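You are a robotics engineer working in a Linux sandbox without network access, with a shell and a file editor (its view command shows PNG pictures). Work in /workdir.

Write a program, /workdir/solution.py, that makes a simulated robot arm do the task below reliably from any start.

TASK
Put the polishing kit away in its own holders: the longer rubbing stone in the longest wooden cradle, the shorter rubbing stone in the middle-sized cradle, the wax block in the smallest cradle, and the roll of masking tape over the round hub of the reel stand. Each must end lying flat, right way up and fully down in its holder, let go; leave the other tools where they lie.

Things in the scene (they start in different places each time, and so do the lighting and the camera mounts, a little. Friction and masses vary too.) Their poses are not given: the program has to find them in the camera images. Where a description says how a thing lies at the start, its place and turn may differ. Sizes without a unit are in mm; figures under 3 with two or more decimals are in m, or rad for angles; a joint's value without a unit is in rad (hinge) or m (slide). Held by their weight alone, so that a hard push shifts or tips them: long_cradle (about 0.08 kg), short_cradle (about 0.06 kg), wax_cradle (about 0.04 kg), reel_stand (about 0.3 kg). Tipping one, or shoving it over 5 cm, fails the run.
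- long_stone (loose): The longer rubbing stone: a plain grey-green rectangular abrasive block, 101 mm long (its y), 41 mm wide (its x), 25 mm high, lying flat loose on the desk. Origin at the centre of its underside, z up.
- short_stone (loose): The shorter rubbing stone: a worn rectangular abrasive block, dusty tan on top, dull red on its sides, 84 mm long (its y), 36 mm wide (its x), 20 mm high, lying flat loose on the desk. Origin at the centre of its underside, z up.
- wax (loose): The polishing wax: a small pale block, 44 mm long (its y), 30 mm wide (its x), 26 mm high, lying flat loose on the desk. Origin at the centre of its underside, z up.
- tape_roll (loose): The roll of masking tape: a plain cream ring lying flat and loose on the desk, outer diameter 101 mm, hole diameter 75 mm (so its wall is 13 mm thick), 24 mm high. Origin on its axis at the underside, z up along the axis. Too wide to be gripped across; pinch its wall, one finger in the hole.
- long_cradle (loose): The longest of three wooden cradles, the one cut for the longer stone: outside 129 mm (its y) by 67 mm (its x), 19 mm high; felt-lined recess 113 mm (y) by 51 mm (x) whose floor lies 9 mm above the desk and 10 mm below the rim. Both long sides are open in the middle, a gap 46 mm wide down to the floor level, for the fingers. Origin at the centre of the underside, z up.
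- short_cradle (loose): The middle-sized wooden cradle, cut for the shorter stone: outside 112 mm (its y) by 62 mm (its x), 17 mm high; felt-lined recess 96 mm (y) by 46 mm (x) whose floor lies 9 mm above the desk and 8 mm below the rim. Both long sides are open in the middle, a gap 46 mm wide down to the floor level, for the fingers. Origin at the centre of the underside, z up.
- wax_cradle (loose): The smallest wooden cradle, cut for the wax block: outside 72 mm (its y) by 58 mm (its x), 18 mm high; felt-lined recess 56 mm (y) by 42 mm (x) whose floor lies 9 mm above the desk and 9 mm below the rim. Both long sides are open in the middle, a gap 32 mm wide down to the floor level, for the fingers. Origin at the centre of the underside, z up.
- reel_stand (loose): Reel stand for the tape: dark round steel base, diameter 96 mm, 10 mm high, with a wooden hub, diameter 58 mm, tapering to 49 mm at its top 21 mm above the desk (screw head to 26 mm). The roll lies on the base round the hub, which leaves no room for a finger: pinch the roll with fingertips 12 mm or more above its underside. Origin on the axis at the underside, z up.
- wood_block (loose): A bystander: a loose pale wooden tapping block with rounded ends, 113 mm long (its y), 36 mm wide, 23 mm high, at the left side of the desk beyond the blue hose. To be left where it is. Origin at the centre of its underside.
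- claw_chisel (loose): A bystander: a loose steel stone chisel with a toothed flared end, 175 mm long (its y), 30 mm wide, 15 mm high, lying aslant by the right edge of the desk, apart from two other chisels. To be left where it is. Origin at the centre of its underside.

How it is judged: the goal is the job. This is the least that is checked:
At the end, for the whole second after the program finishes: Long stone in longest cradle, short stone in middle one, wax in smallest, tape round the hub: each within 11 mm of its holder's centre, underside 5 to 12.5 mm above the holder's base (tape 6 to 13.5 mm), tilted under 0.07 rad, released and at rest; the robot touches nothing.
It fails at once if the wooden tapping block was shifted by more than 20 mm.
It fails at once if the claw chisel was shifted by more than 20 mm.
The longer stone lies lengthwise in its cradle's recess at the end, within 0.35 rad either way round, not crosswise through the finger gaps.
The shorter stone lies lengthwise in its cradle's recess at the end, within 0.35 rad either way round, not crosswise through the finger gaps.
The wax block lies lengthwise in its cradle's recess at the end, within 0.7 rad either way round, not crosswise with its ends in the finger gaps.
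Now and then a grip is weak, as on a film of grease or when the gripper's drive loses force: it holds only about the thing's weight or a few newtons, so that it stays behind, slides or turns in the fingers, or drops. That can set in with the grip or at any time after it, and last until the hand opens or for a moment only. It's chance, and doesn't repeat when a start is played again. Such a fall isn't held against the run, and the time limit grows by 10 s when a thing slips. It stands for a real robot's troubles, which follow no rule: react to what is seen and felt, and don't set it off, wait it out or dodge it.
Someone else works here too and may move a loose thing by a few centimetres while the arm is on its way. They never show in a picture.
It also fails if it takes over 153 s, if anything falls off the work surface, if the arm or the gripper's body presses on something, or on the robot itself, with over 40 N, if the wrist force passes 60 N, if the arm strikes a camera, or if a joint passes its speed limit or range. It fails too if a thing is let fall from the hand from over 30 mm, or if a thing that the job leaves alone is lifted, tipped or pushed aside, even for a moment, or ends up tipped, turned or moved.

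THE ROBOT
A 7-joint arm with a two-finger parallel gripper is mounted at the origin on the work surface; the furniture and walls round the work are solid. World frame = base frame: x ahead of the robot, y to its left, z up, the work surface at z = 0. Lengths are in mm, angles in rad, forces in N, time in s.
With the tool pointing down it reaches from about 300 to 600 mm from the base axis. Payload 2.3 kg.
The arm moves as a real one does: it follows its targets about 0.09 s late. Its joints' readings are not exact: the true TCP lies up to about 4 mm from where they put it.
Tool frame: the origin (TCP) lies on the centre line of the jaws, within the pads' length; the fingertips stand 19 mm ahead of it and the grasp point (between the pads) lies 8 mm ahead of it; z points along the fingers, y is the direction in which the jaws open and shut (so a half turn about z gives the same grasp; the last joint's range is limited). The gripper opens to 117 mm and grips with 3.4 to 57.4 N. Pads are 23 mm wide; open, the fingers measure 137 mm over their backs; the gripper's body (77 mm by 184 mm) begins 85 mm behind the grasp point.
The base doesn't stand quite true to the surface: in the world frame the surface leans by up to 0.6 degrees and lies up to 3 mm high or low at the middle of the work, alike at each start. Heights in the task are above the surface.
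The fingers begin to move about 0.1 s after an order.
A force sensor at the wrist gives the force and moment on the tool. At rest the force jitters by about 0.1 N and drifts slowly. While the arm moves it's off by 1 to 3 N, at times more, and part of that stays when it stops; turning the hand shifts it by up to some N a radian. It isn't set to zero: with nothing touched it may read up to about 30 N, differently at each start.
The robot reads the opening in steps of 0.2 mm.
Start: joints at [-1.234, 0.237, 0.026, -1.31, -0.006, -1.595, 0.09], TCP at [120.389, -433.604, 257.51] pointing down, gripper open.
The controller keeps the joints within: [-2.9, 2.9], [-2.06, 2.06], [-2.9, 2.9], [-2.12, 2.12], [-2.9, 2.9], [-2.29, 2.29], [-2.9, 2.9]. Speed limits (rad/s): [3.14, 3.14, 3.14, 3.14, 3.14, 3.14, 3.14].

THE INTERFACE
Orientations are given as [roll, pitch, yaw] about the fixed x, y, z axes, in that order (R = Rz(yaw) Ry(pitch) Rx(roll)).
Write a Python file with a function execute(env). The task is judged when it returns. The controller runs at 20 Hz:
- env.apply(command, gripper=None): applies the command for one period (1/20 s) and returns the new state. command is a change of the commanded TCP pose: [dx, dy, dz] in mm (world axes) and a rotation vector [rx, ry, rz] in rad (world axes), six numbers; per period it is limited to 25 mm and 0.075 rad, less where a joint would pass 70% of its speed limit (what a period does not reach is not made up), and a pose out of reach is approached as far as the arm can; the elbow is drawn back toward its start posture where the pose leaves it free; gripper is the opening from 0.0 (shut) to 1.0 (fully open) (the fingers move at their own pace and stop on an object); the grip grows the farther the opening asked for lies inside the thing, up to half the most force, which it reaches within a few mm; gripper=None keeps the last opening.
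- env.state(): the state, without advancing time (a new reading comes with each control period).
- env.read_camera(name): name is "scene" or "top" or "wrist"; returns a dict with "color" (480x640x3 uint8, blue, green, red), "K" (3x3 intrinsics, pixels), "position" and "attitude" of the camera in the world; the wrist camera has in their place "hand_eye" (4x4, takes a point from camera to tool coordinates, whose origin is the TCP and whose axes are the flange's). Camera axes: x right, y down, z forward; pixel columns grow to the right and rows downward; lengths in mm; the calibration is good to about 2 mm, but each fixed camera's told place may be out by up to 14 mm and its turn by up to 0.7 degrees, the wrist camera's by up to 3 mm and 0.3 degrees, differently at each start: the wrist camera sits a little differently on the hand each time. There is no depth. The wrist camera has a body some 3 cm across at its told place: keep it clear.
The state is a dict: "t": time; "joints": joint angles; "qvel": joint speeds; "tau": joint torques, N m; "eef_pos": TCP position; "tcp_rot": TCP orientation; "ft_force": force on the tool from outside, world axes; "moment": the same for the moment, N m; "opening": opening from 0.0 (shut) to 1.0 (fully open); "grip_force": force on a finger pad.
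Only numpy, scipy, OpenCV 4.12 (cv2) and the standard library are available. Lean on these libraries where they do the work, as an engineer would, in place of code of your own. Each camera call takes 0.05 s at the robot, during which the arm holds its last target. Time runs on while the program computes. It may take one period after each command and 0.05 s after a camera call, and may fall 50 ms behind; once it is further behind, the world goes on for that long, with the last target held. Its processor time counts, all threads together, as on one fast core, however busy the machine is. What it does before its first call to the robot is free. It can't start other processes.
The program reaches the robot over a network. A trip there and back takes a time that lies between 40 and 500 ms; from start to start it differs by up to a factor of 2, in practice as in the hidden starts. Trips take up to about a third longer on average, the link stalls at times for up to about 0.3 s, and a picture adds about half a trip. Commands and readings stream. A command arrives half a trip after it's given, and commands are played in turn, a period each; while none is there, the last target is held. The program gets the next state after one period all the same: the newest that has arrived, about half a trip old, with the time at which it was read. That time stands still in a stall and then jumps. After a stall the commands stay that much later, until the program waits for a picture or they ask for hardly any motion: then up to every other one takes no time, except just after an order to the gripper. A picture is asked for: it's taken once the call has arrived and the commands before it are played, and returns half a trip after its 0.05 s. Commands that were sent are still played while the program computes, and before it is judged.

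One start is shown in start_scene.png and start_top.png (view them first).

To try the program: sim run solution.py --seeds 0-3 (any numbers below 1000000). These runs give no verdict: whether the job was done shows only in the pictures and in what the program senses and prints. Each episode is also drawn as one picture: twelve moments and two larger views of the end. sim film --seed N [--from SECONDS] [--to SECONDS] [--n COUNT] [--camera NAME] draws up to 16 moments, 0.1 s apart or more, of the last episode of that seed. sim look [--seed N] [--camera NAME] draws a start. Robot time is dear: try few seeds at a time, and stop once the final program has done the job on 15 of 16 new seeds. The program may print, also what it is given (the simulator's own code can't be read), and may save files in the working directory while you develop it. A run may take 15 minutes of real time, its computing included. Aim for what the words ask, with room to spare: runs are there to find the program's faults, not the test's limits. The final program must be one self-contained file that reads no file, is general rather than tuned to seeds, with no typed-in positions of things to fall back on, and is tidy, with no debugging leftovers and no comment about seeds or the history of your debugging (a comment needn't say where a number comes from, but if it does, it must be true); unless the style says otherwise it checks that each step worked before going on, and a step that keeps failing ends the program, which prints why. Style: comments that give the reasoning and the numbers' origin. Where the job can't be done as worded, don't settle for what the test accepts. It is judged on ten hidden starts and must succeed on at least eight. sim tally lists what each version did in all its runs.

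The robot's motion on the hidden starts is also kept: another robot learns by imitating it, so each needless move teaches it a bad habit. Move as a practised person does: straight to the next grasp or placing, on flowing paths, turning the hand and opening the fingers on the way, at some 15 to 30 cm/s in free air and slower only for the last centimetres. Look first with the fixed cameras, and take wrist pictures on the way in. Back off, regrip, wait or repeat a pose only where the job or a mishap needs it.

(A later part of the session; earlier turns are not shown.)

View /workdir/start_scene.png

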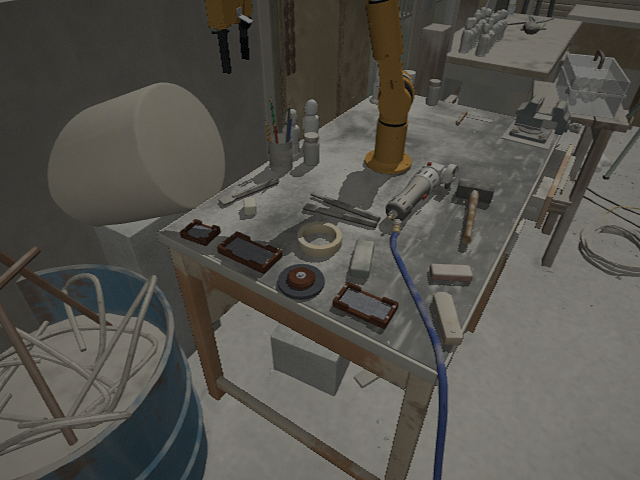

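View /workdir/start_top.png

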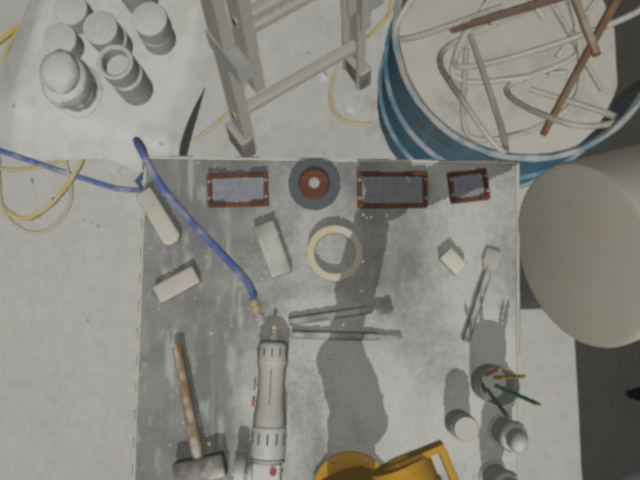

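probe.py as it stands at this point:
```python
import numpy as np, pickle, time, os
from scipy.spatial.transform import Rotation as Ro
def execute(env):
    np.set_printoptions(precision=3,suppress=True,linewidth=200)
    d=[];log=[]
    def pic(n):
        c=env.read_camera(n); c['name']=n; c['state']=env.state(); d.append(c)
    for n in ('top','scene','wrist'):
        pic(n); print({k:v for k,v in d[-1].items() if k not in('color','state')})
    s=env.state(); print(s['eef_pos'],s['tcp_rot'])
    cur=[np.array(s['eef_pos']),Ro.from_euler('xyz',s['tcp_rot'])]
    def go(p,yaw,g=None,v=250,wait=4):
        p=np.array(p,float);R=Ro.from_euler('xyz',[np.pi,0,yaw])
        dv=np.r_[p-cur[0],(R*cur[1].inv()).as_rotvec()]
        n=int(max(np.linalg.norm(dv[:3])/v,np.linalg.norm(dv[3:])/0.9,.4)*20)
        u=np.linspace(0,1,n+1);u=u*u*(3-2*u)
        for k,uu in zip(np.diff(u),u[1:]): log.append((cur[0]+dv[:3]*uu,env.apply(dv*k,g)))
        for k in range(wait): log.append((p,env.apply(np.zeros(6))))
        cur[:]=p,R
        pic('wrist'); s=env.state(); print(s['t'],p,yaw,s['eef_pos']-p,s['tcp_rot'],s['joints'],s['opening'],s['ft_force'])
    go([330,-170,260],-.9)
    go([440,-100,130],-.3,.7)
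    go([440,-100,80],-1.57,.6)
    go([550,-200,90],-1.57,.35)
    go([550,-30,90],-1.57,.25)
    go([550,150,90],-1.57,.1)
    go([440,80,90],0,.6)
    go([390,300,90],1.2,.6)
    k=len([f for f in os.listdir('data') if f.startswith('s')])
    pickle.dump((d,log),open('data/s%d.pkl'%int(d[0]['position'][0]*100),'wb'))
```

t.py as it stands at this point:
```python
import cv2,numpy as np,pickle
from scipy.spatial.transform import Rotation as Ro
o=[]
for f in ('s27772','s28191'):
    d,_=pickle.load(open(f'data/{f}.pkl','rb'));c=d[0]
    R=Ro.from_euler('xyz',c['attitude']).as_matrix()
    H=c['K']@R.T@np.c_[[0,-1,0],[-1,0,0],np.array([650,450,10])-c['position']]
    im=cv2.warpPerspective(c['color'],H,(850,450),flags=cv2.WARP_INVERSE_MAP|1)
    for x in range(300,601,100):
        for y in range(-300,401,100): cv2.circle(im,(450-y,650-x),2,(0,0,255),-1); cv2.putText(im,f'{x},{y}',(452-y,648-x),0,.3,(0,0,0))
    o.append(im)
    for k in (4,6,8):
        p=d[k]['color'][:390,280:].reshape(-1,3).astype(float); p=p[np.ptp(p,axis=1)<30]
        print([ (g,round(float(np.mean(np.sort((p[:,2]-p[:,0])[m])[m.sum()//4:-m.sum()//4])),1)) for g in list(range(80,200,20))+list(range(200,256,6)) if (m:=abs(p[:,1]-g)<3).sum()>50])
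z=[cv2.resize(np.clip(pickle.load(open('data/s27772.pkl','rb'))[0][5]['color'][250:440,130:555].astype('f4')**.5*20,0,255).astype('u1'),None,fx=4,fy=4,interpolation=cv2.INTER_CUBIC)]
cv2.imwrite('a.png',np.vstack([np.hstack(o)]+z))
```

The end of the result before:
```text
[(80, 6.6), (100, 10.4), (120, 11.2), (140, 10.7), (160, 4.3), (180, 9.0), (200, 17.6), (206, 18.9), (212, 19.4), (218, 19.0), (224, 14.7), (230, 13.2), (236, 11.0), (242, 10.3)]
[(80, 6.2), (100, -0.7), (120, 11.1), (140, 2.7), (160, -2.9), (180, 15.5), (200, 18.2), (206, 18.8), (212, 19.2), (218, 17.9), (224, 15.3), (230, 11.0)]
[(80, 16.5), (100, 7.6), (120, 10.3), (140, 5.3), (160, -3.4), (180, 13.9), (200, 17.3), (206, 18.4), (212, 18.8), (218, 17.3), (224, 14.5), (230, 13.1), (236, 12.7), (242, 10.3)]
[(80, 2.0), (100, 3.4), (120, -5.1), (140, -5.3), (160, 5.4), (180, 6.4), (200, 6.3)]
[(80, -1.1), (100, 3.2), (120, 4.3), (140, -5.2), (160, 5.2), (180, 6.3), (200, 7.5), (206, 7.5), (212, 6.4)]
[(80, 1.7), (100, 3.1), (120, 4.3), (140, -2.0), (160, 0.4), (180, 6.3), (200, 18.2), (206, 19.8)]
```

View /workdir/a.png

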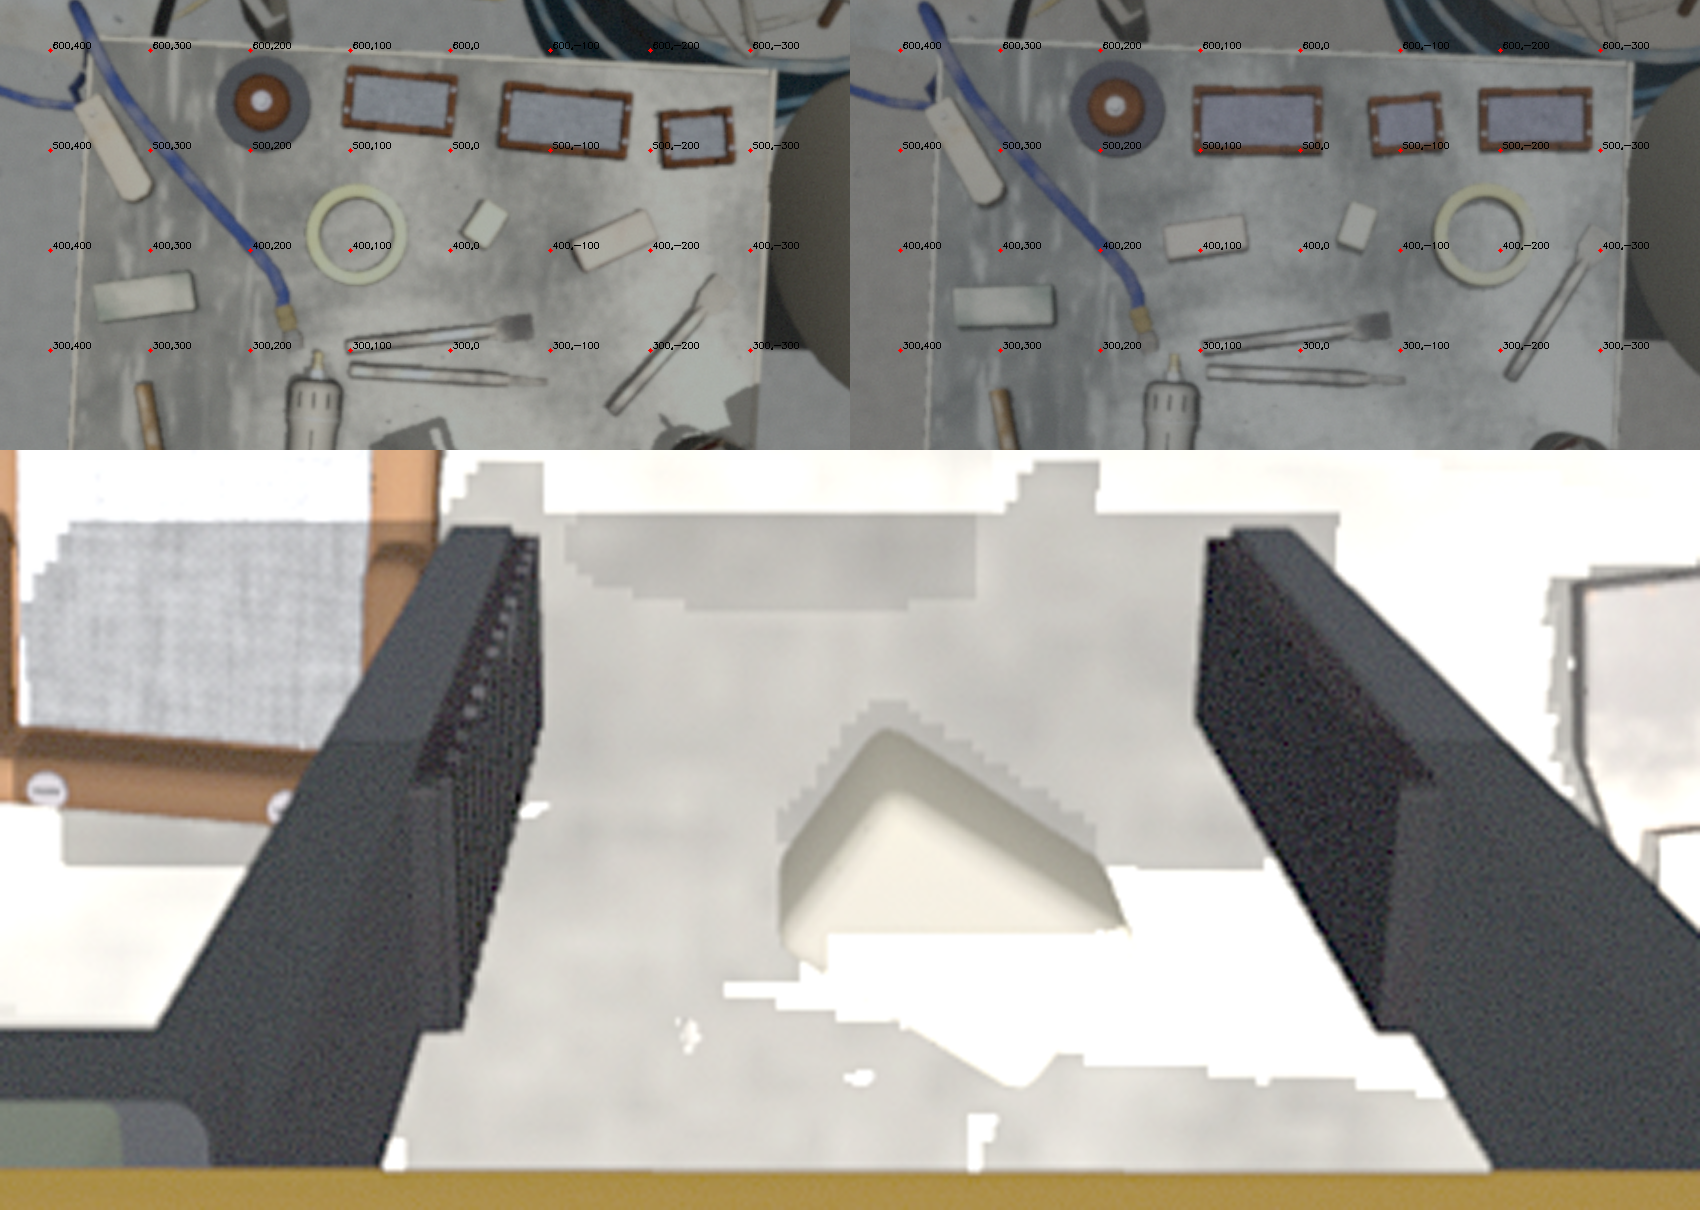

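```bash
cd /workdir; cat > probe.py <<'E'
import numpy as np, pickle, time, os
from scipy.spatial.transform import Rotation as Ro
def execute(env):
    np.set_printoptions(precision=2,suppress=True,linewidth=200)
    d=[];log=[]
    def pic(n):
        c=env.read_camera(n); c['name']=n; c['state']=env.state(); d.append(c)
    for n in ('top','scene','wrist'): pic(n)
    s=env.state()
    cur=[np.array([120.389, -433.604, 257.51]),Ro.from_euler('xyz',[np.pi,0,s['tcp_rot'][2]])]
    def go(p,yaw,g=None,v=200,wait=4):
        p=np.array(p,float);R=Ro.from_euler('xyz',[np.pi,0,yaw])
        dv=np.r_[p-cur[0],(R*cur[1].inv()).as_rotvec()]
        n=int(max(np.linalg.norm(dv[:3])/v,np.linalg.norm(dv[3:])/0.9,.6)*20)
        u=np.linspace(0,1,n+1);u=u*u*(3-2*u)
        for k,uu in zip(np.diff(u),u[1:]): log.append((cur[0]+dv[:3]*uu,env.apply(dv*k,g)))
        for k in range(wait): log.append((p,env.apply(np.zeros(6))))
        cur[:]=p,R
    go([330,-170,260],-.9,0.02)
    for i,(x,y,yaw) in enumerate([(465,-265,0),(365,-95,0),(472,8,-1.57),(565,265,-1.57),(408,275,-.5)]):
        go([x,y,110],yaw); pic('wrist')
        for k in range(10 if i<2 else 0): s=env.apply(np.zeros(6)); print('  settle',s['eef_pos']-cur[0])
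        go([x,y,28],yaw,wait=10)
        s=env.state();f0=s['ft_force']
        for k in range(100):
            cur[0]=cur[0]-[0,0,.2]; s=env.apply([0,0,-.2,0,0,0]); log.append((cur[0],s))
            if s['ft_force'][2]-f0[2]>2.5: break
        print('touch',s['eef_pos'],cur[0],s['tcp_rot']*100)
        o=[]
        for k in range(14):
            s=env.apply(np.zeros(6)); log.append((cur[0],s)); o.append((s['eef_pos'][2],s['ft_force'][2]-f0[2]))
        print(np.array(o).T)
        go([x,y,90],yaw,wait=0)
    pickle.dump((d,log),open('data/t%d.pkl'%int(d[0]['position'][0]*100),'wb'))
E
sim run probe.py --seeds 5-6; ls data
```

```bash
cd /workdir; mkdir -p looks; for s in $(seq 100 139); do p=$(sim look --seed $s --camera top | sed 's/picture: //'); mv $p looks/top_$s.png 2>/dev/null || cp $p looks/top_$s.png; done; ls looks | wc -l
```

```text
seed 5: ran (44.67 s)
  peaks (forces smoothed over 0.04 s; joint_speed as a share of its limit): {'wrist_N': 15.69, 'joint_speed': 0.5}
  printed:
      settle [-0.13 -0.24  0.24]
      settle [-0.11 -0.18  0.2 ]
      settle [-0.1  -0.17  0.18]
      settle [-0.08 -0.12  0.14]
      settle [-0.07 -0.09  0.11]
      settle [-0.06 -0.06  0.06]
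      settle [-0.05 -0.04  0.04]
      settle [-0.05 -0.04  0.04]
      settle [-0.06 -0.02  0.  ]
      settle [-0.09 -0.1   0.01]
    touch [ 465.03 -265.01   19.52] [ 465.  -265.    16.8] [314.16   0.04  -0.22]
    [[19.51 19.5  19.49 19.48 19.47 19.46 19.45 19.44 19.43 19.43 19.43 19.43 19.43 19.43]
     [ 3.82  4.54  5.18  6.11  7.04  7.81  8.36  9.26  9.72  9.98  9.93  9.83  9.78  9.71]]
      settle [-0.04 -0.52  0.42]
      settle [-0.17 -0.92  0.37]
      settle [-0.29 -1.31  0.33]
      settle [-0.4  -1.68  0.31]
      settle [-0.34 -1.31  0.27]
      settle [-0.25 -1.09  0.27]
      settle [-0.2  -0.83  0.26]
      settle [-0.12 -0.55  0.27]
      settle [-0.08 -0.36  0.28]
      settle [-0.17 -0.21  0.29]
    touch [365.04 -95.    17.84] [365.  -95.   15.6] [314.16   0.02  -0.21]
    [[17.83 17.82 17.81 17.79 17.77 17.76 17.75 17.74 17.73 17.73 17.73 17.73 17.73 17.73]
     [ 4.79  4.97  6.22  7.79  9.9  11.21 11.7  12.89 13.67 13.66 13.87 13.6  13.74 13.75]]
    touch [472.     8.    17.83] [472.   8.  15.] [ 314.1    -0.03 -157.21]
    [[17.82 17.82 17.81 17.8  17.77 17.77 17.76 17.75 17.75 17.74 17.74 17.74 17.73 17.73]
     [ 4.9   4.9   5.86  7.01  8.96  9.81 10.59 11.34 11.71 12.03 12.3  12.59 12.82 13.14]]
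    touch [565.03 265.03  16.7 ] [565. 265.  14.] [-314.12   -0.01 -157.57]
    [[16.69 16.67 16.65 16.64 16.63 16.62 16.62 16.61 16.61 16.61 16.6  16.61 16.61 16.61]
     [ 3.34  4.34  5.87  6.61  7.07  7.5   7.85  8.67  8.67  8.67  8.83  8.73  8.67  8.73]]
    touch [408.05 275.06  15.64] [408. 275.  13.] [-314.15   -0.02  -50.22]
    [[15.63 15.63 15.63 15.6  15.55 15.54 15.53 15.52 15.51 15.5  15.5  15.5  15.49 15.49]
     [ 2.86  2.86  3.44  4.54  8.64  9.16  9.89 10.92 11.47 12.1  12.17 12.42 12.62 12.48]]
seed 6: ran (44.72 s)
  peaks (forces smoothed over 0.04 s; joint_speed as a share of its limit): {'wrist_N': 16.17, 'joint_speed': 0.5}
  printed:
      settle [-0.13 -0.22  0.23]
      settle [-0.11 -0.18  0.19]
      settle [-0.08 -0.11  0.13]
      settle [-0.07 -0.08  0.1 ]
      settle [-0.07 -0.07  0.07]
      settle [-0.06 -0.05  0.05]
      settle [-0.06 -0.04  0.03]
      settle [-0.03  0.02  0.  ]
      settle [-0.06 -0.04 -0.02]
      settle [-0.1  -0.12  0.  ]
    touch [ 465.02 -265.01   19.51] [ 465.  -265.    16.8] [314.16   0.04  -0.22]
    [[19.5  19.49 19.48 19.48 19.45 19.45 19.44 19.44 19.43 19.43 19.43 19.43 19.43 19.43]
     [ 3.98  4.97  5.25  5.85  7.65  7.95  8.83  9.22  9.6   9.6   9.83  9.64  9.7   9.72]]
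      settle [-0.15 -0.85  0.38]
      settle [-0.27 -1.24  0.34]
      settle [-0.38 -1.63  0.31]
      settle [-0.4  -1.69  0.31]
      settle [-0.39 -1.46  0.28]
      settle [-0.27 -1.13  0.27]
      settle [-0.21 -0.9   0.26]
      settle [-0.06 -0.62  0.26]
      settle [ 0.11 -0.36  0.28]
      settle [ 0.06 -0.22  0.29]
    touch [365.   -94.99  17.84] [365. -95.  15.] [-314.16    0.03   -0.21]
    [[17.83 17.81 17.8  17.79 17.78 17.77 17.76 17.75 17.74 17.73 17.72 17.71 17.71 17.71]
     [ 4.47  5.8   7.07  8.23  9.03  9.89 11.22 11.89 12.27 13.45 14.93 16.04 16.07 15.97]]
    touch [472.     8.    17.87] [472.    8.   15.4] [ 314.13   -0.02 -157.22]
    [[17.86 17.85 17.83 17.82 17.82 17.8  17.79 17.77 17.76 17.75 17.75 17.75 17.75 17.74]
     [ 3.56  4.28  5.19  6.34  6.34  7.81  8.82 11.16 11.98 12.31 12.56 12.66 13.07 13.27]]
    touch [565.   265.    16.74] [565.  265.   14.6] [-314.15   -0.01 -157.24]
    [[16.73 16.72 16.71 16.69 16.67 16.65 16.64 16.64 16.63 16.63 16.63 16.63 16.63 16.63]
     [ 3.3   3.89  4.7   5.55  6.71  7.85  8.69  8.93  9.43  9.52  9.57  9.75  9.56  9.63]]
    touch [408.1  275.07  15.61] [408. 275.  13.] [-314.13   -0.04  -50.73]
    [[15.58 15.58 15.56 15.54 15.53 15.52 15.51 15.5  15.49 15.49 15.49 15.49 15.49 15.49]
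     [ 4.48  4.76  6.13  7.13  8.03  8.83  9.46 10.99 11.5  11.45 11.4  11.52 11.41 11.35]]
seed 5 drawn, picture: /workdir/pics/film_5_5.png
seed 6 drawn, picture: /workdir/pics/film_5_6.png
2 run
p0.pkl
s27772.pkl
s28191.pkl
t27772.pkl
t28191.pkl
```

```text
40
```

```bash
cd /workdir; cat > part1.py <<'E'
"""Put the polishing kit away: two stones and the wax in their cradles, the tape on its stand.

One picture from the top camera finds all the things and fixes the order of work. Each
thing then gets one wrist picture just before the grasp and one just before the placing;
the second also shows how it sits in the fingers. The opening tells whether it is held,
the height at which it touches down whether it is seated.

Things are found by their outlines. The pale blocks are as bright as the dusty desk and
the hand throws hard shadows on them, so the outlines are sought mainly in colour ratios,
which neither dust nor shadow changes. Units: mm, rad, N, s.
"""
from dataclasses import dataclass
from functools import lru_cache

import cv2
import numpy as np
from scipy import ndimage
from scipy.optimize import least_squares
from scipy.spatial.transform import Rotation

cv2.setNumThreads(1)  # the time of all threads counts, so more of them only cost

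# ---- The robot, from the task sheet ----
PERIOD = 0.05
START_TCP = (120.389, -433.604, 257.51)  # the controller's first target
FULL_OPENING = 117.0
TIP = 19.0                # fingertips ahead of the TCP
PAD_HALF = 11.5
FINGER_THICK = 10.0       # (137 over the backs - 117) / 2


def desk_height(xy):
    """The desk's plane, which is alike at each start: fitted to five fingertip touches."""
    return -1.25 + 0.0066 * (xy[0] - 450.0) - 0.0066 * xy[1]


def unit(angle):
    return np.array([np.cos(angle), np.sin(angle)]).T


def wrap(angle, period=2 * np.pi):
    return (angle + period / 2) % period - period / 2


def frame(position, rpy=(0, 0, 0)):
    """4x4 transform from a position and [roll, pitch, yaw]."""
    T = np.eye(4)
    T[:3, :3] = Rotation.from_euler("xyz", rpy).as_matrix()
    T[:3, 3] = position
    return T


def transform(T, points):
    return np.asarray(points) @ T[:3, :3].T + T[:3, 3]


def lying(pose, height=0.0):
    """Frame of a thing lying flat at pose = (x, y, heading of its long axis)."""
    return frame((pose[0], pose[1], desk_height(pose) + height), (0, 0, pose[2]))


# ======================================================================== shapes

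# A colour edge is (ratio, step): which log ratio shows it, and the step in that ratio,
# inside minus outside, that counts as clear: about a third of what sample pictures show.
RED, GREEN = 0, 1         # log(red / blue), log(green / blue)
GREENISH, TAN, CREAM = (GREEN, 0.014), (RED, 0.02), (GREEN, 0.04)
WOOD, BLUE_STEEL = (RED, 0.3), (RED, -0.06)
BEVEL = 2.0               # edges are rounded, so an outline runs a little off the corner


def box_wall(length, width, low, high, step, inward=False):
    """Points round a rectangular wall, as rows (x, y, normal x, normal y, low, high, step).

    The ends get nearly as many points as the sides: it is the ends that tell a short
    block from a part of a longer one.
    """
    rows, sign = [], -1 if inward else 1
    for side in (-1, 1):
        rows += [(x, side * width / 2, 0, side * sign, low, high, step)
                 for x in np.linspace(-1, 1, 12) * (length / 2 - 6)]
        rows += [(side * length / 2, y, side * sign, 0, low, high, step)
                 for y in np.linspace(-1, 1, 9) * (width / 2 - 6)]
    return np.array(rows)


def round_wall(diameter, low, high, step, inward=False):
    radial = unit(np.linspace(0, 2 * np.pi, 36, endpoint=False))
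    return np.c_[radial * diameter / 2, -radial if inward else radial,
                 np.tile((low, high, step), (len(radial), 1))]


@dataclass(eq=False)
class Shape:
    """A thing's size and walls; x is its long axis, the origin the centre of its underside."""
    name: str
    length: float
    width: float
    height: float
    ratio: int
    walls: np.ndarray
    round: bool = False
    floor: float = 0.0    # holders: the height at which their thing lies

    def outline(self, T, eye):
        """World points and tangents of the outline seen from eye.

        A wall that faces the eye ends at its foot, one that faces away at its top.
        """
        xy, normal = self.walls[:, :2], self.walls[:, 2:4]
        local_eye = (eye - T[:3, 3]) @ T[:3, :3]
        facing = np.sum((local_eye[:2] - xy) * normal, axis=1) > 0
        points = np.c_[xy, np.where(facing, self.walls[:, 4], self.walls[:, 5])]
        tangents = np.c_[-normal[:, 1], normal[:, 0], np.zeros(len(xy))]
        return transform(T, points), tangents @ T[:3, :3].T

    def distance(self, pose, xy):
        """How far points lie outside the footprint (negative: inside)."""
        offset = np.asarray(xy) - pose[:2]
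        if self.round:
            return np.linalg.norm(offset, axis=-1) - self.length / 2
        return np.maximum(np.abs(offset @ unit(pose[2])) - self.length / 2,
                          np.abs(offset @ unit(pose[2] + np.pi / 2)) - self.width / 2)


def block(name, length, width, height, edge):
    return Shape(name, length, width, height, edge[0],
                 box_wall(length, width, BEVEL, height - BEVEL, edge[1]))


def cradle(name, outside, height, recess, gap, floor=9.0):
    walls = np.r_[box_wall(*outside, 1.0, height - 1.0, WOOD[1]),
                  box_wall(*recess, floor, height - 1.0, WOOD[1], inward=True)]
    walls[np.abs(walls[:, 0]) < gap / 2, 5] = floor  # the finger gaps
    return Shape(name, *outside, height, RED, walls, floor=floor)


# Sizes from the task sheet.
LONG_STONE = block("long stone", 101, 41, 25, GREENISH)
SHORT_STONE = block("short stone", 84, 36, 20, TAN)
WAX = block("wax", 44, 30, 26, GREENISH)
TAPPING_BLOCK = block("tapping block", 113, 36, 23, TAN)  # sought so as not to pass for a stone
TAPE = Shape("tape", 101, 101, 24, GREEN, round=True,
             walls=np.r_[round_wall(101, 0, 24, CREAM[1]), round_wall(75, 0, 24, CREAM[1], True)])
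HOLDER = {
    LONG_STONE: cradle("long cradle", (129, 67), 19, (113, 51), 46),
    SHORT_STONE: cradle("middle cradle", (112, 62), 17, (96, 46), 46),
    WAX: cradle("wax cradle", (72, 58), 18, (56, 42), 32),
    TAPE: Shape("reel stand", 96, 96, 21, RED, round=True, floor=10.0,
                walls=np.r_[round_wall(96, 0, 10, BLUE_STEEL[1]), round_wall(58, 10, 15, WOOD[1])]),
}


# ======================================================================== seeing

BRIGHTNESS_STEP = 0.12    # a clear step in log brightness
BRIGHTNESS_SHARE = 0.3    # brightness edges count less than colour edges: shadows have them too


def undo_highlights():
    """Table from pixel value to light. The cameras squeeze values above about 212, which
    washes colours out; the curve is fitted to the desk's colour in bright pictures."""
    value = np.arange(256, dtype=np.float32)
    return np.where(value > 212, 212 - 50 * np.log(1 - (value - 212) / 50), value) + 4


class View:
    """A picture with its camera's pose, ready for outline matching."""

    def __init__(self, shot, pose):
        self.K, self.pose = np.asarray(shot["K"]), pose
        self.light = cv2.GaussianBlur(cv2.LUT(shot["color"], undo_highlights()), (0, 0), 0.8)
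        blue, green, red = cv2.split(cv2.log(self.light))
        self.ratios, self.brightness = (red - blue, green - blue), green
        self.clear = np.zeros(green.shape, np.uint8)  # 1 where nothing is known to be in the way
        self.clear[3:-3, 3:-3] = 1

    @property
    def eye(self):
        return self.pose[:3, 3]

    def project(self, points):
        pixels = (points - self.eye) @ self.pose[:3, :3] @ self.K.T
        return pixels[..., :2] / pixels[..., 2:]

    def project_outline(self, points, tangents):
        """Pixels of outline points, and the outward directions there."""
        pixels = self.project(points)
        along = self.project(points + tangents) - pixels
        along /= np.linalg.norm(along, axis=1, keepdims=True)
        return pixels, np.c_[-along[:, 1], along[:, 0]]

    @staticmethod
    def sample(image, pixels, order=1):
        return ndimage.map_coordinates(image, (pixels[..., 1], pixels[..., 0]), order=order)

    def hide(self, points, margin):
        """Mark what lies behind a convex body as unseen; margin in pixels."""
        hull = cv2.convexHull(np.round(self.project(points)).astype(np.int32))
        cv2.fillConvexPoly(self.clear, hull, 0)
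        cv2.polylines(self.clear, [hull], True, 0, 2 * margin)

    def from_above(self, image, corner, size, cell, z):
        """Resample onto the plane z; columns run along world x, rows along world y."""
        plane = np.c_[(cell, 0, 0), (0, cell, 0), np.r_[corner, z] - self.eye]
        return cv2.warpPerspective(image, self.K @ self.pose[:3, :3].T @ plane, tuple(size),
                                   flags=cv2.INTER_LINEAR | cv2.WARP_INVERSE_MAP)

    def steps(self, image, pixels, outward, reach):
        """Inside minus outside, at each whole pixel within reach across an outline."""
        offsets = np.arange(-reach - 2, reach + 3)
        line = self.sample(image, pixels[:, None] + offsets[:, None] * outward[:, None])
        return (line[:, :-4] + line[:, 1:-3] - line[:, 3:-1] - line[:, 4:]) / 2

    def edges(self, shape, T, reach):
        """Colour and brightness steps across a shape's outline, in units of a clear step."""
        pixels, outward = self.project_outline(*shape.outline(T, self.eye))
        colour = self.steps(self.ratios[shape.ratio], pixels, outward, reach) / shape.walls[:, 6:]
        bright = np.abs(self.steps(self.brightness, pixels, outward, reach)) / BRIGHTNESS_STEP
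        across = pixels[:, None] + np.arange(-reach, reach + 1)[:, None] * outward[:, None]
        return pixels, outward, colour, bright, self.sample(self.clear, across, order=0) > 0

    def score(self, shape, T):
        """How much of the outline the picture bears out: about 0 to 1."""
        _, _, colour, bright, seen = self.edges(shape, T, 1)
        support = (1 - BRIGHTNESS_SHARE) * np.tanh(colour) + BRIGHTNESS_SHARE * np.tanh(bright)
        seen = seen[:, 1]
        # A glimpse of under 40 % of the outline could be anything, and scores less.
        return support.max(axis=1)[seen].sum() / max(seen.sum(), 0.4 * len(seen))

    def fit(self, shape, to_frame, start, spread, reaches=(5.0, 2.5)):
        """Parameters of to_frame that lay the outline on the edges within reach (mm).

        spread is how far each parameter may stray from start for the price of one pixel.
        """
        params = start = np.array(start, float)
        for reach in reaches:
            T = to_frame(params)
            reach = max(2, round(reach * self.K[0, 0] / np.linalg.norm(T[:3, 3] - self.eye)))
            pixels, outward, colour, bright, seen = self.edges(shape, T, reach)
            strength = (np.arcsinh(np.maximum(colour, 0)) + 0.5 * np.tanh(bright)) * seen
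            targets = pixels + peak_offsets(strength)[:, None] * outward
            weight = np.clip(strength.max(axis=1) - 0.3, 0, 1) * seen[:, reach]

            def misfit(p):
                gaps = self.project(shape.outline(to_frame(p), self.eye)[0]) - targets
                return np.r_[weight * np.sum(gaps * outward, axis=1), (p - start) / spread]

            params = least_squares(misfit, params, loss="soft_l1", f_scale=0.7,
                                   x_scale=spread, max_nfev=6).x
        return params

    def candidates(self, shape, centre, radius, height, count):
        """The likeliest poses within radius (x, y) of centre, by trying all on a grid."""
        cell, directions = 2.5, 48
        half = np.ceil(np.broadcast_to(radius, 2) / cell).astype(int)
        border = int((np.hypot(shape.length, shape.width) / 2 + 25) / cell)
        z = desk_height(centre) + height + shape.height / 2
        grid = (centre - (half + border) * cell, 2 * (half + border) + 1, cell, z)
        seen = cv2.erode(self.from_above(self.clear, *grid), np.ones((3, 3))).astype(np.float32)

        def edge_field(image, step):
            """Outward direction of each edge; its length levels off at 1 for clear ones."""
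            flat = cv2.GaussianBlur(self.from_above(image, *grid), (0, 0), 0.7)
            dx, dy = (cv2.Sobel(flat, -1, *d, scale=-0.25 / step) for d in ((1, 0), (0, 1)))
            gain = seen / np.sqrt(dx * dx + dy * dy + 0.5)
            return dx * gain, dy * gain

        colour = {s: edge_field(self.ratios[shape.ratio], s) for s in set(shape.walls[:, 6])}
        bright = edge_field(self.brightness, BRIGHTNESS_STEP)

        @lru_cache(maxsize=None)
        def support(step, direction):
            c, s = unit(direction * 2 * np.pi / directions).astype(np.float32)
            along = c * colour[step][0] + s * colour[step][1]
            return ((1 - BRIGHTNESS_SHARE) * along * np.abs(along)
                    + BRIGHTNESS_SHARE * (c * bright[0] + s * bright[1]) ** 2
                    + 0.3 * (1 - seen))  # a hidden point is neither for nor against

        headings = np.zeros(1) if shape.round else np.linspace(0, np.pi, 24, endpoint=False)
        columns, rows = 2 * half + 1
        totals = np.zeros((len(headings), rows, columns), np.float32)
        for total, heading in zip(totals, headings):
            points, _ = shape.outline(lying((*centre, heading), height), self.eye)
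            rays = points - self.eye
            on_plane = self.eye[:2] + rays[:, :2] * (z - self.eye[2]) / rays[:, 2:]
            cells = np.clip(np.round((on_plane - centre) / cell), -border, border) + border
            facing = np.arctan2(shape.walls[:, 3], shape.walls[:, 2]) + heading
            facing = np.round(facing / (2 * np.pi) * directions).astype(int) % directions
            for (i, j), step, direction in zip(cells.astype(int), shape.walls[:, 6], facing):
                total += support(step, direction)[j:j + rows, i:i + columns]
        best = totals.max(axis=0)
        peaks = np.argwhere(best == ndimage.maximum_filter(best, 7))
        peaks = peaks[np.argsort(-best[tuple(peaks.T)])[:count]]
        return [np.r_[centre + (np.array((i, j)) - half) * cell, headings[totals[:, j, i].argmax()]]
                for j, i in peaks]

    def find(self, shape, centre, radius, height=0.0, count=3):
        """[(score, pose)] of a shape lying flat near centre, best first."""
        found = []
        for guess in self.candidates(shape, np.array(centre[:2], float), radius, height, count):
            pose = self.fit(shape, lambda p: lying(p, height), guess,
                            (10, 10, 1e-3 if shape.round else 0.2))
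            found.append((self.score(shape, lying(pose, height)), pose))
        return sorted(found, key=lambda match: -match[0])


def peak_offsets(strength):
    """Where each row peaks, to a fraction of a pixel, counted from its middle."""
    offsets = np.arange(strength.shape[1]) - strength.shape[1] // 2
    # Of two like edges take the nearer one.
    peak = offsets[np.argmax(strength * (1 - 0.2 * (offsets / offsets[-1]) ** 2), axis=1)]
    weight = np.maximum(strength, 1e-3) ** 4 * (np.abs(offsets - peak[:, None]) <= 2)
    return weight @ offsets / weight.sum(axis=1)

E
cat > t.py <<'E'
from part1 import *
import pickle,glob,time
np.set_printoptions(precision=2,suppress=True,linewidth=200)
c=pickle.load(open('data/s27772.pkl','rb'))[0][0]
S=[*HOLDER.values(),TAPE,TAPPING_BLOCK,LONG_STONE,SHORT_STONE,WAX]
o=[]
for f in sorted(glob.glob('looks/top*')):
    im=cv2.imread(f);t=time.process_time()
    v=View({'K':c['K'],'color':im},frame((290,55,1355),(-3.042,-.008,-1.571)))
    got={};txt=''
    for s in S:
        r=[m for m in v.find(s,(440,30),(170,370),count=4) if all(q.distance(p,m[1][:2])>8 for q,p in got.items())]
        if not r: txt+=' NONE     ';continue
        got[s]=r[0][1]; r2=[m for m in r if np.hypot(*(m[1]-r[0][1])[:2])>15]
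        txt+=' %.2f/%.2f'%(r[0][0],r2[0][0] if r2 else 0)
        for p in v.project(s.outline(lying(got[s]),v.eye)[0]): im[int(p[1]+.5),int(p[0]+.5)]=[(0,255,0),(0,0,255),(0,255,255),(255,0,0),(255,0,0),(0,0,0),(0,255,0),(0,0,255),(0,255,255)][S.index(s)]
    print(f[-7:-4],txt,'%.2f'%(time.process_time()-t)); o.append(im[130:350,120:540])
cv2.imwrite('a.png',np.vstack([np.hstack(o[i:i+5]) for i in range(0,40,5)]))
E
python3 t.py
```

View /workdir/a.png

```text
100  0.82/0.60 0.83/0.53 0.82/0.00 0.86/0.00 0.93/0.00 0.93/0.00 0.79/0.00 0.90/0.78 0.92/0.00 0.39
101  0.92/0.80 0.91/0.68 0.91/0.00 0.96/0.00 0.87/0.00 0.91/0.00 0.82/0.00 0.91/0.00 0.96/0.00 0.39
102  0.87/0.66 0.87/0.66 0.86/0.00 0.91/0.00 0.94/0.00 0.94/0.00 0.82/0.00 0.93/0.00 0.95/0.00 0.36
103  0.93/0.67 0.92/0.73 0.91/0.00 0.96/0.40 0.88/0.00 0.93/0.00 0.87/0.00 0.92/0.00 0.98/0.68 0.36
104  0.94/0.72 0.93/0.63 0.92/0.00 0.97/0.00 0.86/0.00 0.93/0.77 0.82/0.75 0.91/0.00 0.97/0.63 0.36
105  0.92/0.68 0.92/0.56 0.91/0.00 0.95/0.39 0.88/0.00 0.93/0.00 0.90/0.72 0.90/0.00 0.92/0.00 0.37
106  0.93/0.70 0.93/0.75 0.92/0.00 0.96/0.39 0.93/0.00 0.96/0.00 0.83/0.00 0.93/0.00 0.98/0.00 0.37
107  0.93/0.69 0.93/0.00 0.92/0.00 0.98/0.44 0.92/0.00 0.95/0.73 0.77/0.70 0.97/0.00 0.88/0.00 0.37
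108  0.93/0.70 0.93/0.59 0.92/0.00 0.96/0.00 0.93/0.00 0.96/0.00 0.92/0.00 0.94/0.00 0.95/0.00 0.36
109  0.92/0.70 0.91/0.57 0.90/0.00 0.97/0.43 0.90/0.00 0.94/0.73 0.84/0.66 0.97/0.67 0.95/0.70 0.38
110  0.93/0.73 0.92/0.00 0.93/0.00 0.93/0.39 0.96/0.00 0.94/0.00 0.81/0.00 0.90/0.00 0.94/0.00 0.38
111  0.93/0.75 0.92/0.67 0.92/0.00 0.92/0.00 0.96/0.00 0.96/0.00 0.85/0.00 0.92/0.00 0.90/0.00 0.37
112  0.93/0.71 0.93/0.76 0.92/0.00 0.96/0.40 0.96/0.00 0.94/0.00 0.86/0.63 0.95/0.00 0.95/0.00 0.38
113  0.92/0.65 0.90/0.57 0.90/0.00 0.93/0.46 0.90/0.00 0.90/0.00 0.89/0.73 0.89/0.59 0.93/0.00 0.36
114  0.94/0.68 0.92/0.71 0.92/0.00 0.96/0.00 0.86/0.00 0.96/0.00 0.83/0.00 0.90/0.00 0.93/0.00 0.36
115  0.94/0.68 0.93/0.76 0.93/0.00 0.97/0.37 0.88/0.00 0.95/0.00 0.90/0.00 0.91/0.00 0.95/0.63 0.35
116  0.74/0.67 0.88/0.49 0.79/0.00 0.89/0.33 0.87/0.00 0.94/0.00 0.87/0.62 0.92/0.00 0.92/0.00 0.35
117  0.92/0.70 0.91/0.67 0.91/0.00 0.94/0.48 0.89/0.00 0.96/0.00 0.85/0.00 0.94/0.00 0.86/0.68 0.36
118  0.94/0.68 0.93/0.00 0.93/0.00 0.97/0.40 0.86/0.00 0.95/0.00 0.85/0.00 0.95/0.00 0.98/0.00 0.36
119  0.93/0.80 0.92/0.68 0.91/0.00 0.91/0.36 0.94/0.40 0.92/0.00 0.84/0.00 0.90/0.00 0.93/0.64 0.36
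120  0.93/0.68 0.93/0.59 0.92/0.00 0.94/0.32 0.88/0.00 0.93/0.70 0.84/0.74 0.96/0.71 0.95/0.66 0.37
121  0.88/0.74 0.88/0.63 0.87/0.00 0.92/0.00 0.92/0.00 0.91/0.00 0.86/0.00 0.95/0.00 0.94/0.00 0.36
122  0.82/0.59 0.81/0.56 0.82/0.00 0.90/0.32 0.86/0.00 0.95/0.72 0.88/0.72 0.89/0.69 0.97/0.00 0.38
123  0.94/0.73 0.92/0.00 0.92/0.00 0.95/0.37 0.95/0.00 0.94/0.00 0.83/0.00 0.91/0.00 0.97/0.00 0.38
124  0.92/0.69 0.93/0.62 0.92/0.00 0.97/0.41 0.94/0.00 0.94/0.00 0.86/0.70 0.90/0.00 0.93/0.00 0.38
125  0.81/0.60 0.81/0.46 0.80/0.00 0.87/0.37 0.94/0.00 0.95/0.00 0.82/0.00 0.90/0.00 0.90/0.00 0.39
126  0.93/0.72 0.93/0.00 0.92/0.00 0.95/0.00 0.95/0.00 0.95/0.00 0.91/0.00 0.93/0.00 0.92/0.68 0.39
127  0.86/0.64 0.87/0.68 0.88/0.00 0.96/0.00 0.92/0.00 0.94/0.00 0.80/0.62 0.85/0.00 0.98/0.00 0.38
128  0.93/0.67 0.91/0.70 0.91/0.00 0.95/0.00 0.88/0.00 0.94/0.73 0.90/0.79 0.94/0.72 0.92/0.68 0.38
129  0.94/0.71 0.92/0.60 0.92/0.00 0.96/0.43 0.95/0.00 0.94/0.00 0.90/0.74 0.90/0.82 0.96/0.64 0.38
130  0.94/0.71 0.93/0.68 0.92/0.00 0.97/0.44 0.94/0.00 0.89/0.70 0.91/0.66 0.90/0.00 0.95/0.00 0.38
131  0.93/0.68 0.91/0.69 0.91/0.00 0.96/0.00 0.91/0.00 0.95/0.00 0.85/0.66 0.92/0.00 0.99/0.00 0.38
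132  0.93/0.76 0.92/0.68 0.93/0.00 0.94/0.43 0.88/0.00 0.96/0.00 0.92/0.00 0.92/0.00 0.97/0.00 0.39
133  0.83/0.66 0.87/0.55 0.90/0.00 0.87/0.37 0.89/0.00 0.95/0.65 0.86/0.71 0.92/0.00 0.98/0.00 0.37
134  0.87/0.72 0.93/0.69 0.93/0.00 0.96/0.33 0.95/0.00 0.93/0.71 0.75/0.73 0.89/0.00 0.90/0.61 0.37
135  0.84/0.63 0.84/0.66 0.87/0.00 0.97/0.40 0.89/0.00 0.92/0.00 0.86/0.00 0.96/0.00 0.95/0.00 0.37
136  0.93/0.79 0.92/0.66 0.93/0.00 0.97/0.42 0.84/0.00 0.94/0.00 0.72/0.00 0.86/0.00 0.98/0.00 0.36
137  0.93/0.71 0.93/0.63 0.92/0.00 0.95/0.00 0.86/0.00 0.96/0.00 0.85/0.00 0.97/0.00 0.96/0.00 0.36
138  0.82/0.59 0.81/0.55 0.80/0.00 0.86/0.00 0.83/0.00 0.91/0.00 0.78/0.00 0.85/0.00 0.97/0.00 0.36
139  0.91/0.66 0.91/0.56 0.92/0.00 0.94/0.37 0.92/0.00 0.94/0.00 0.88/0.00 0.92/0.00 0.92/0.00 0.38
```

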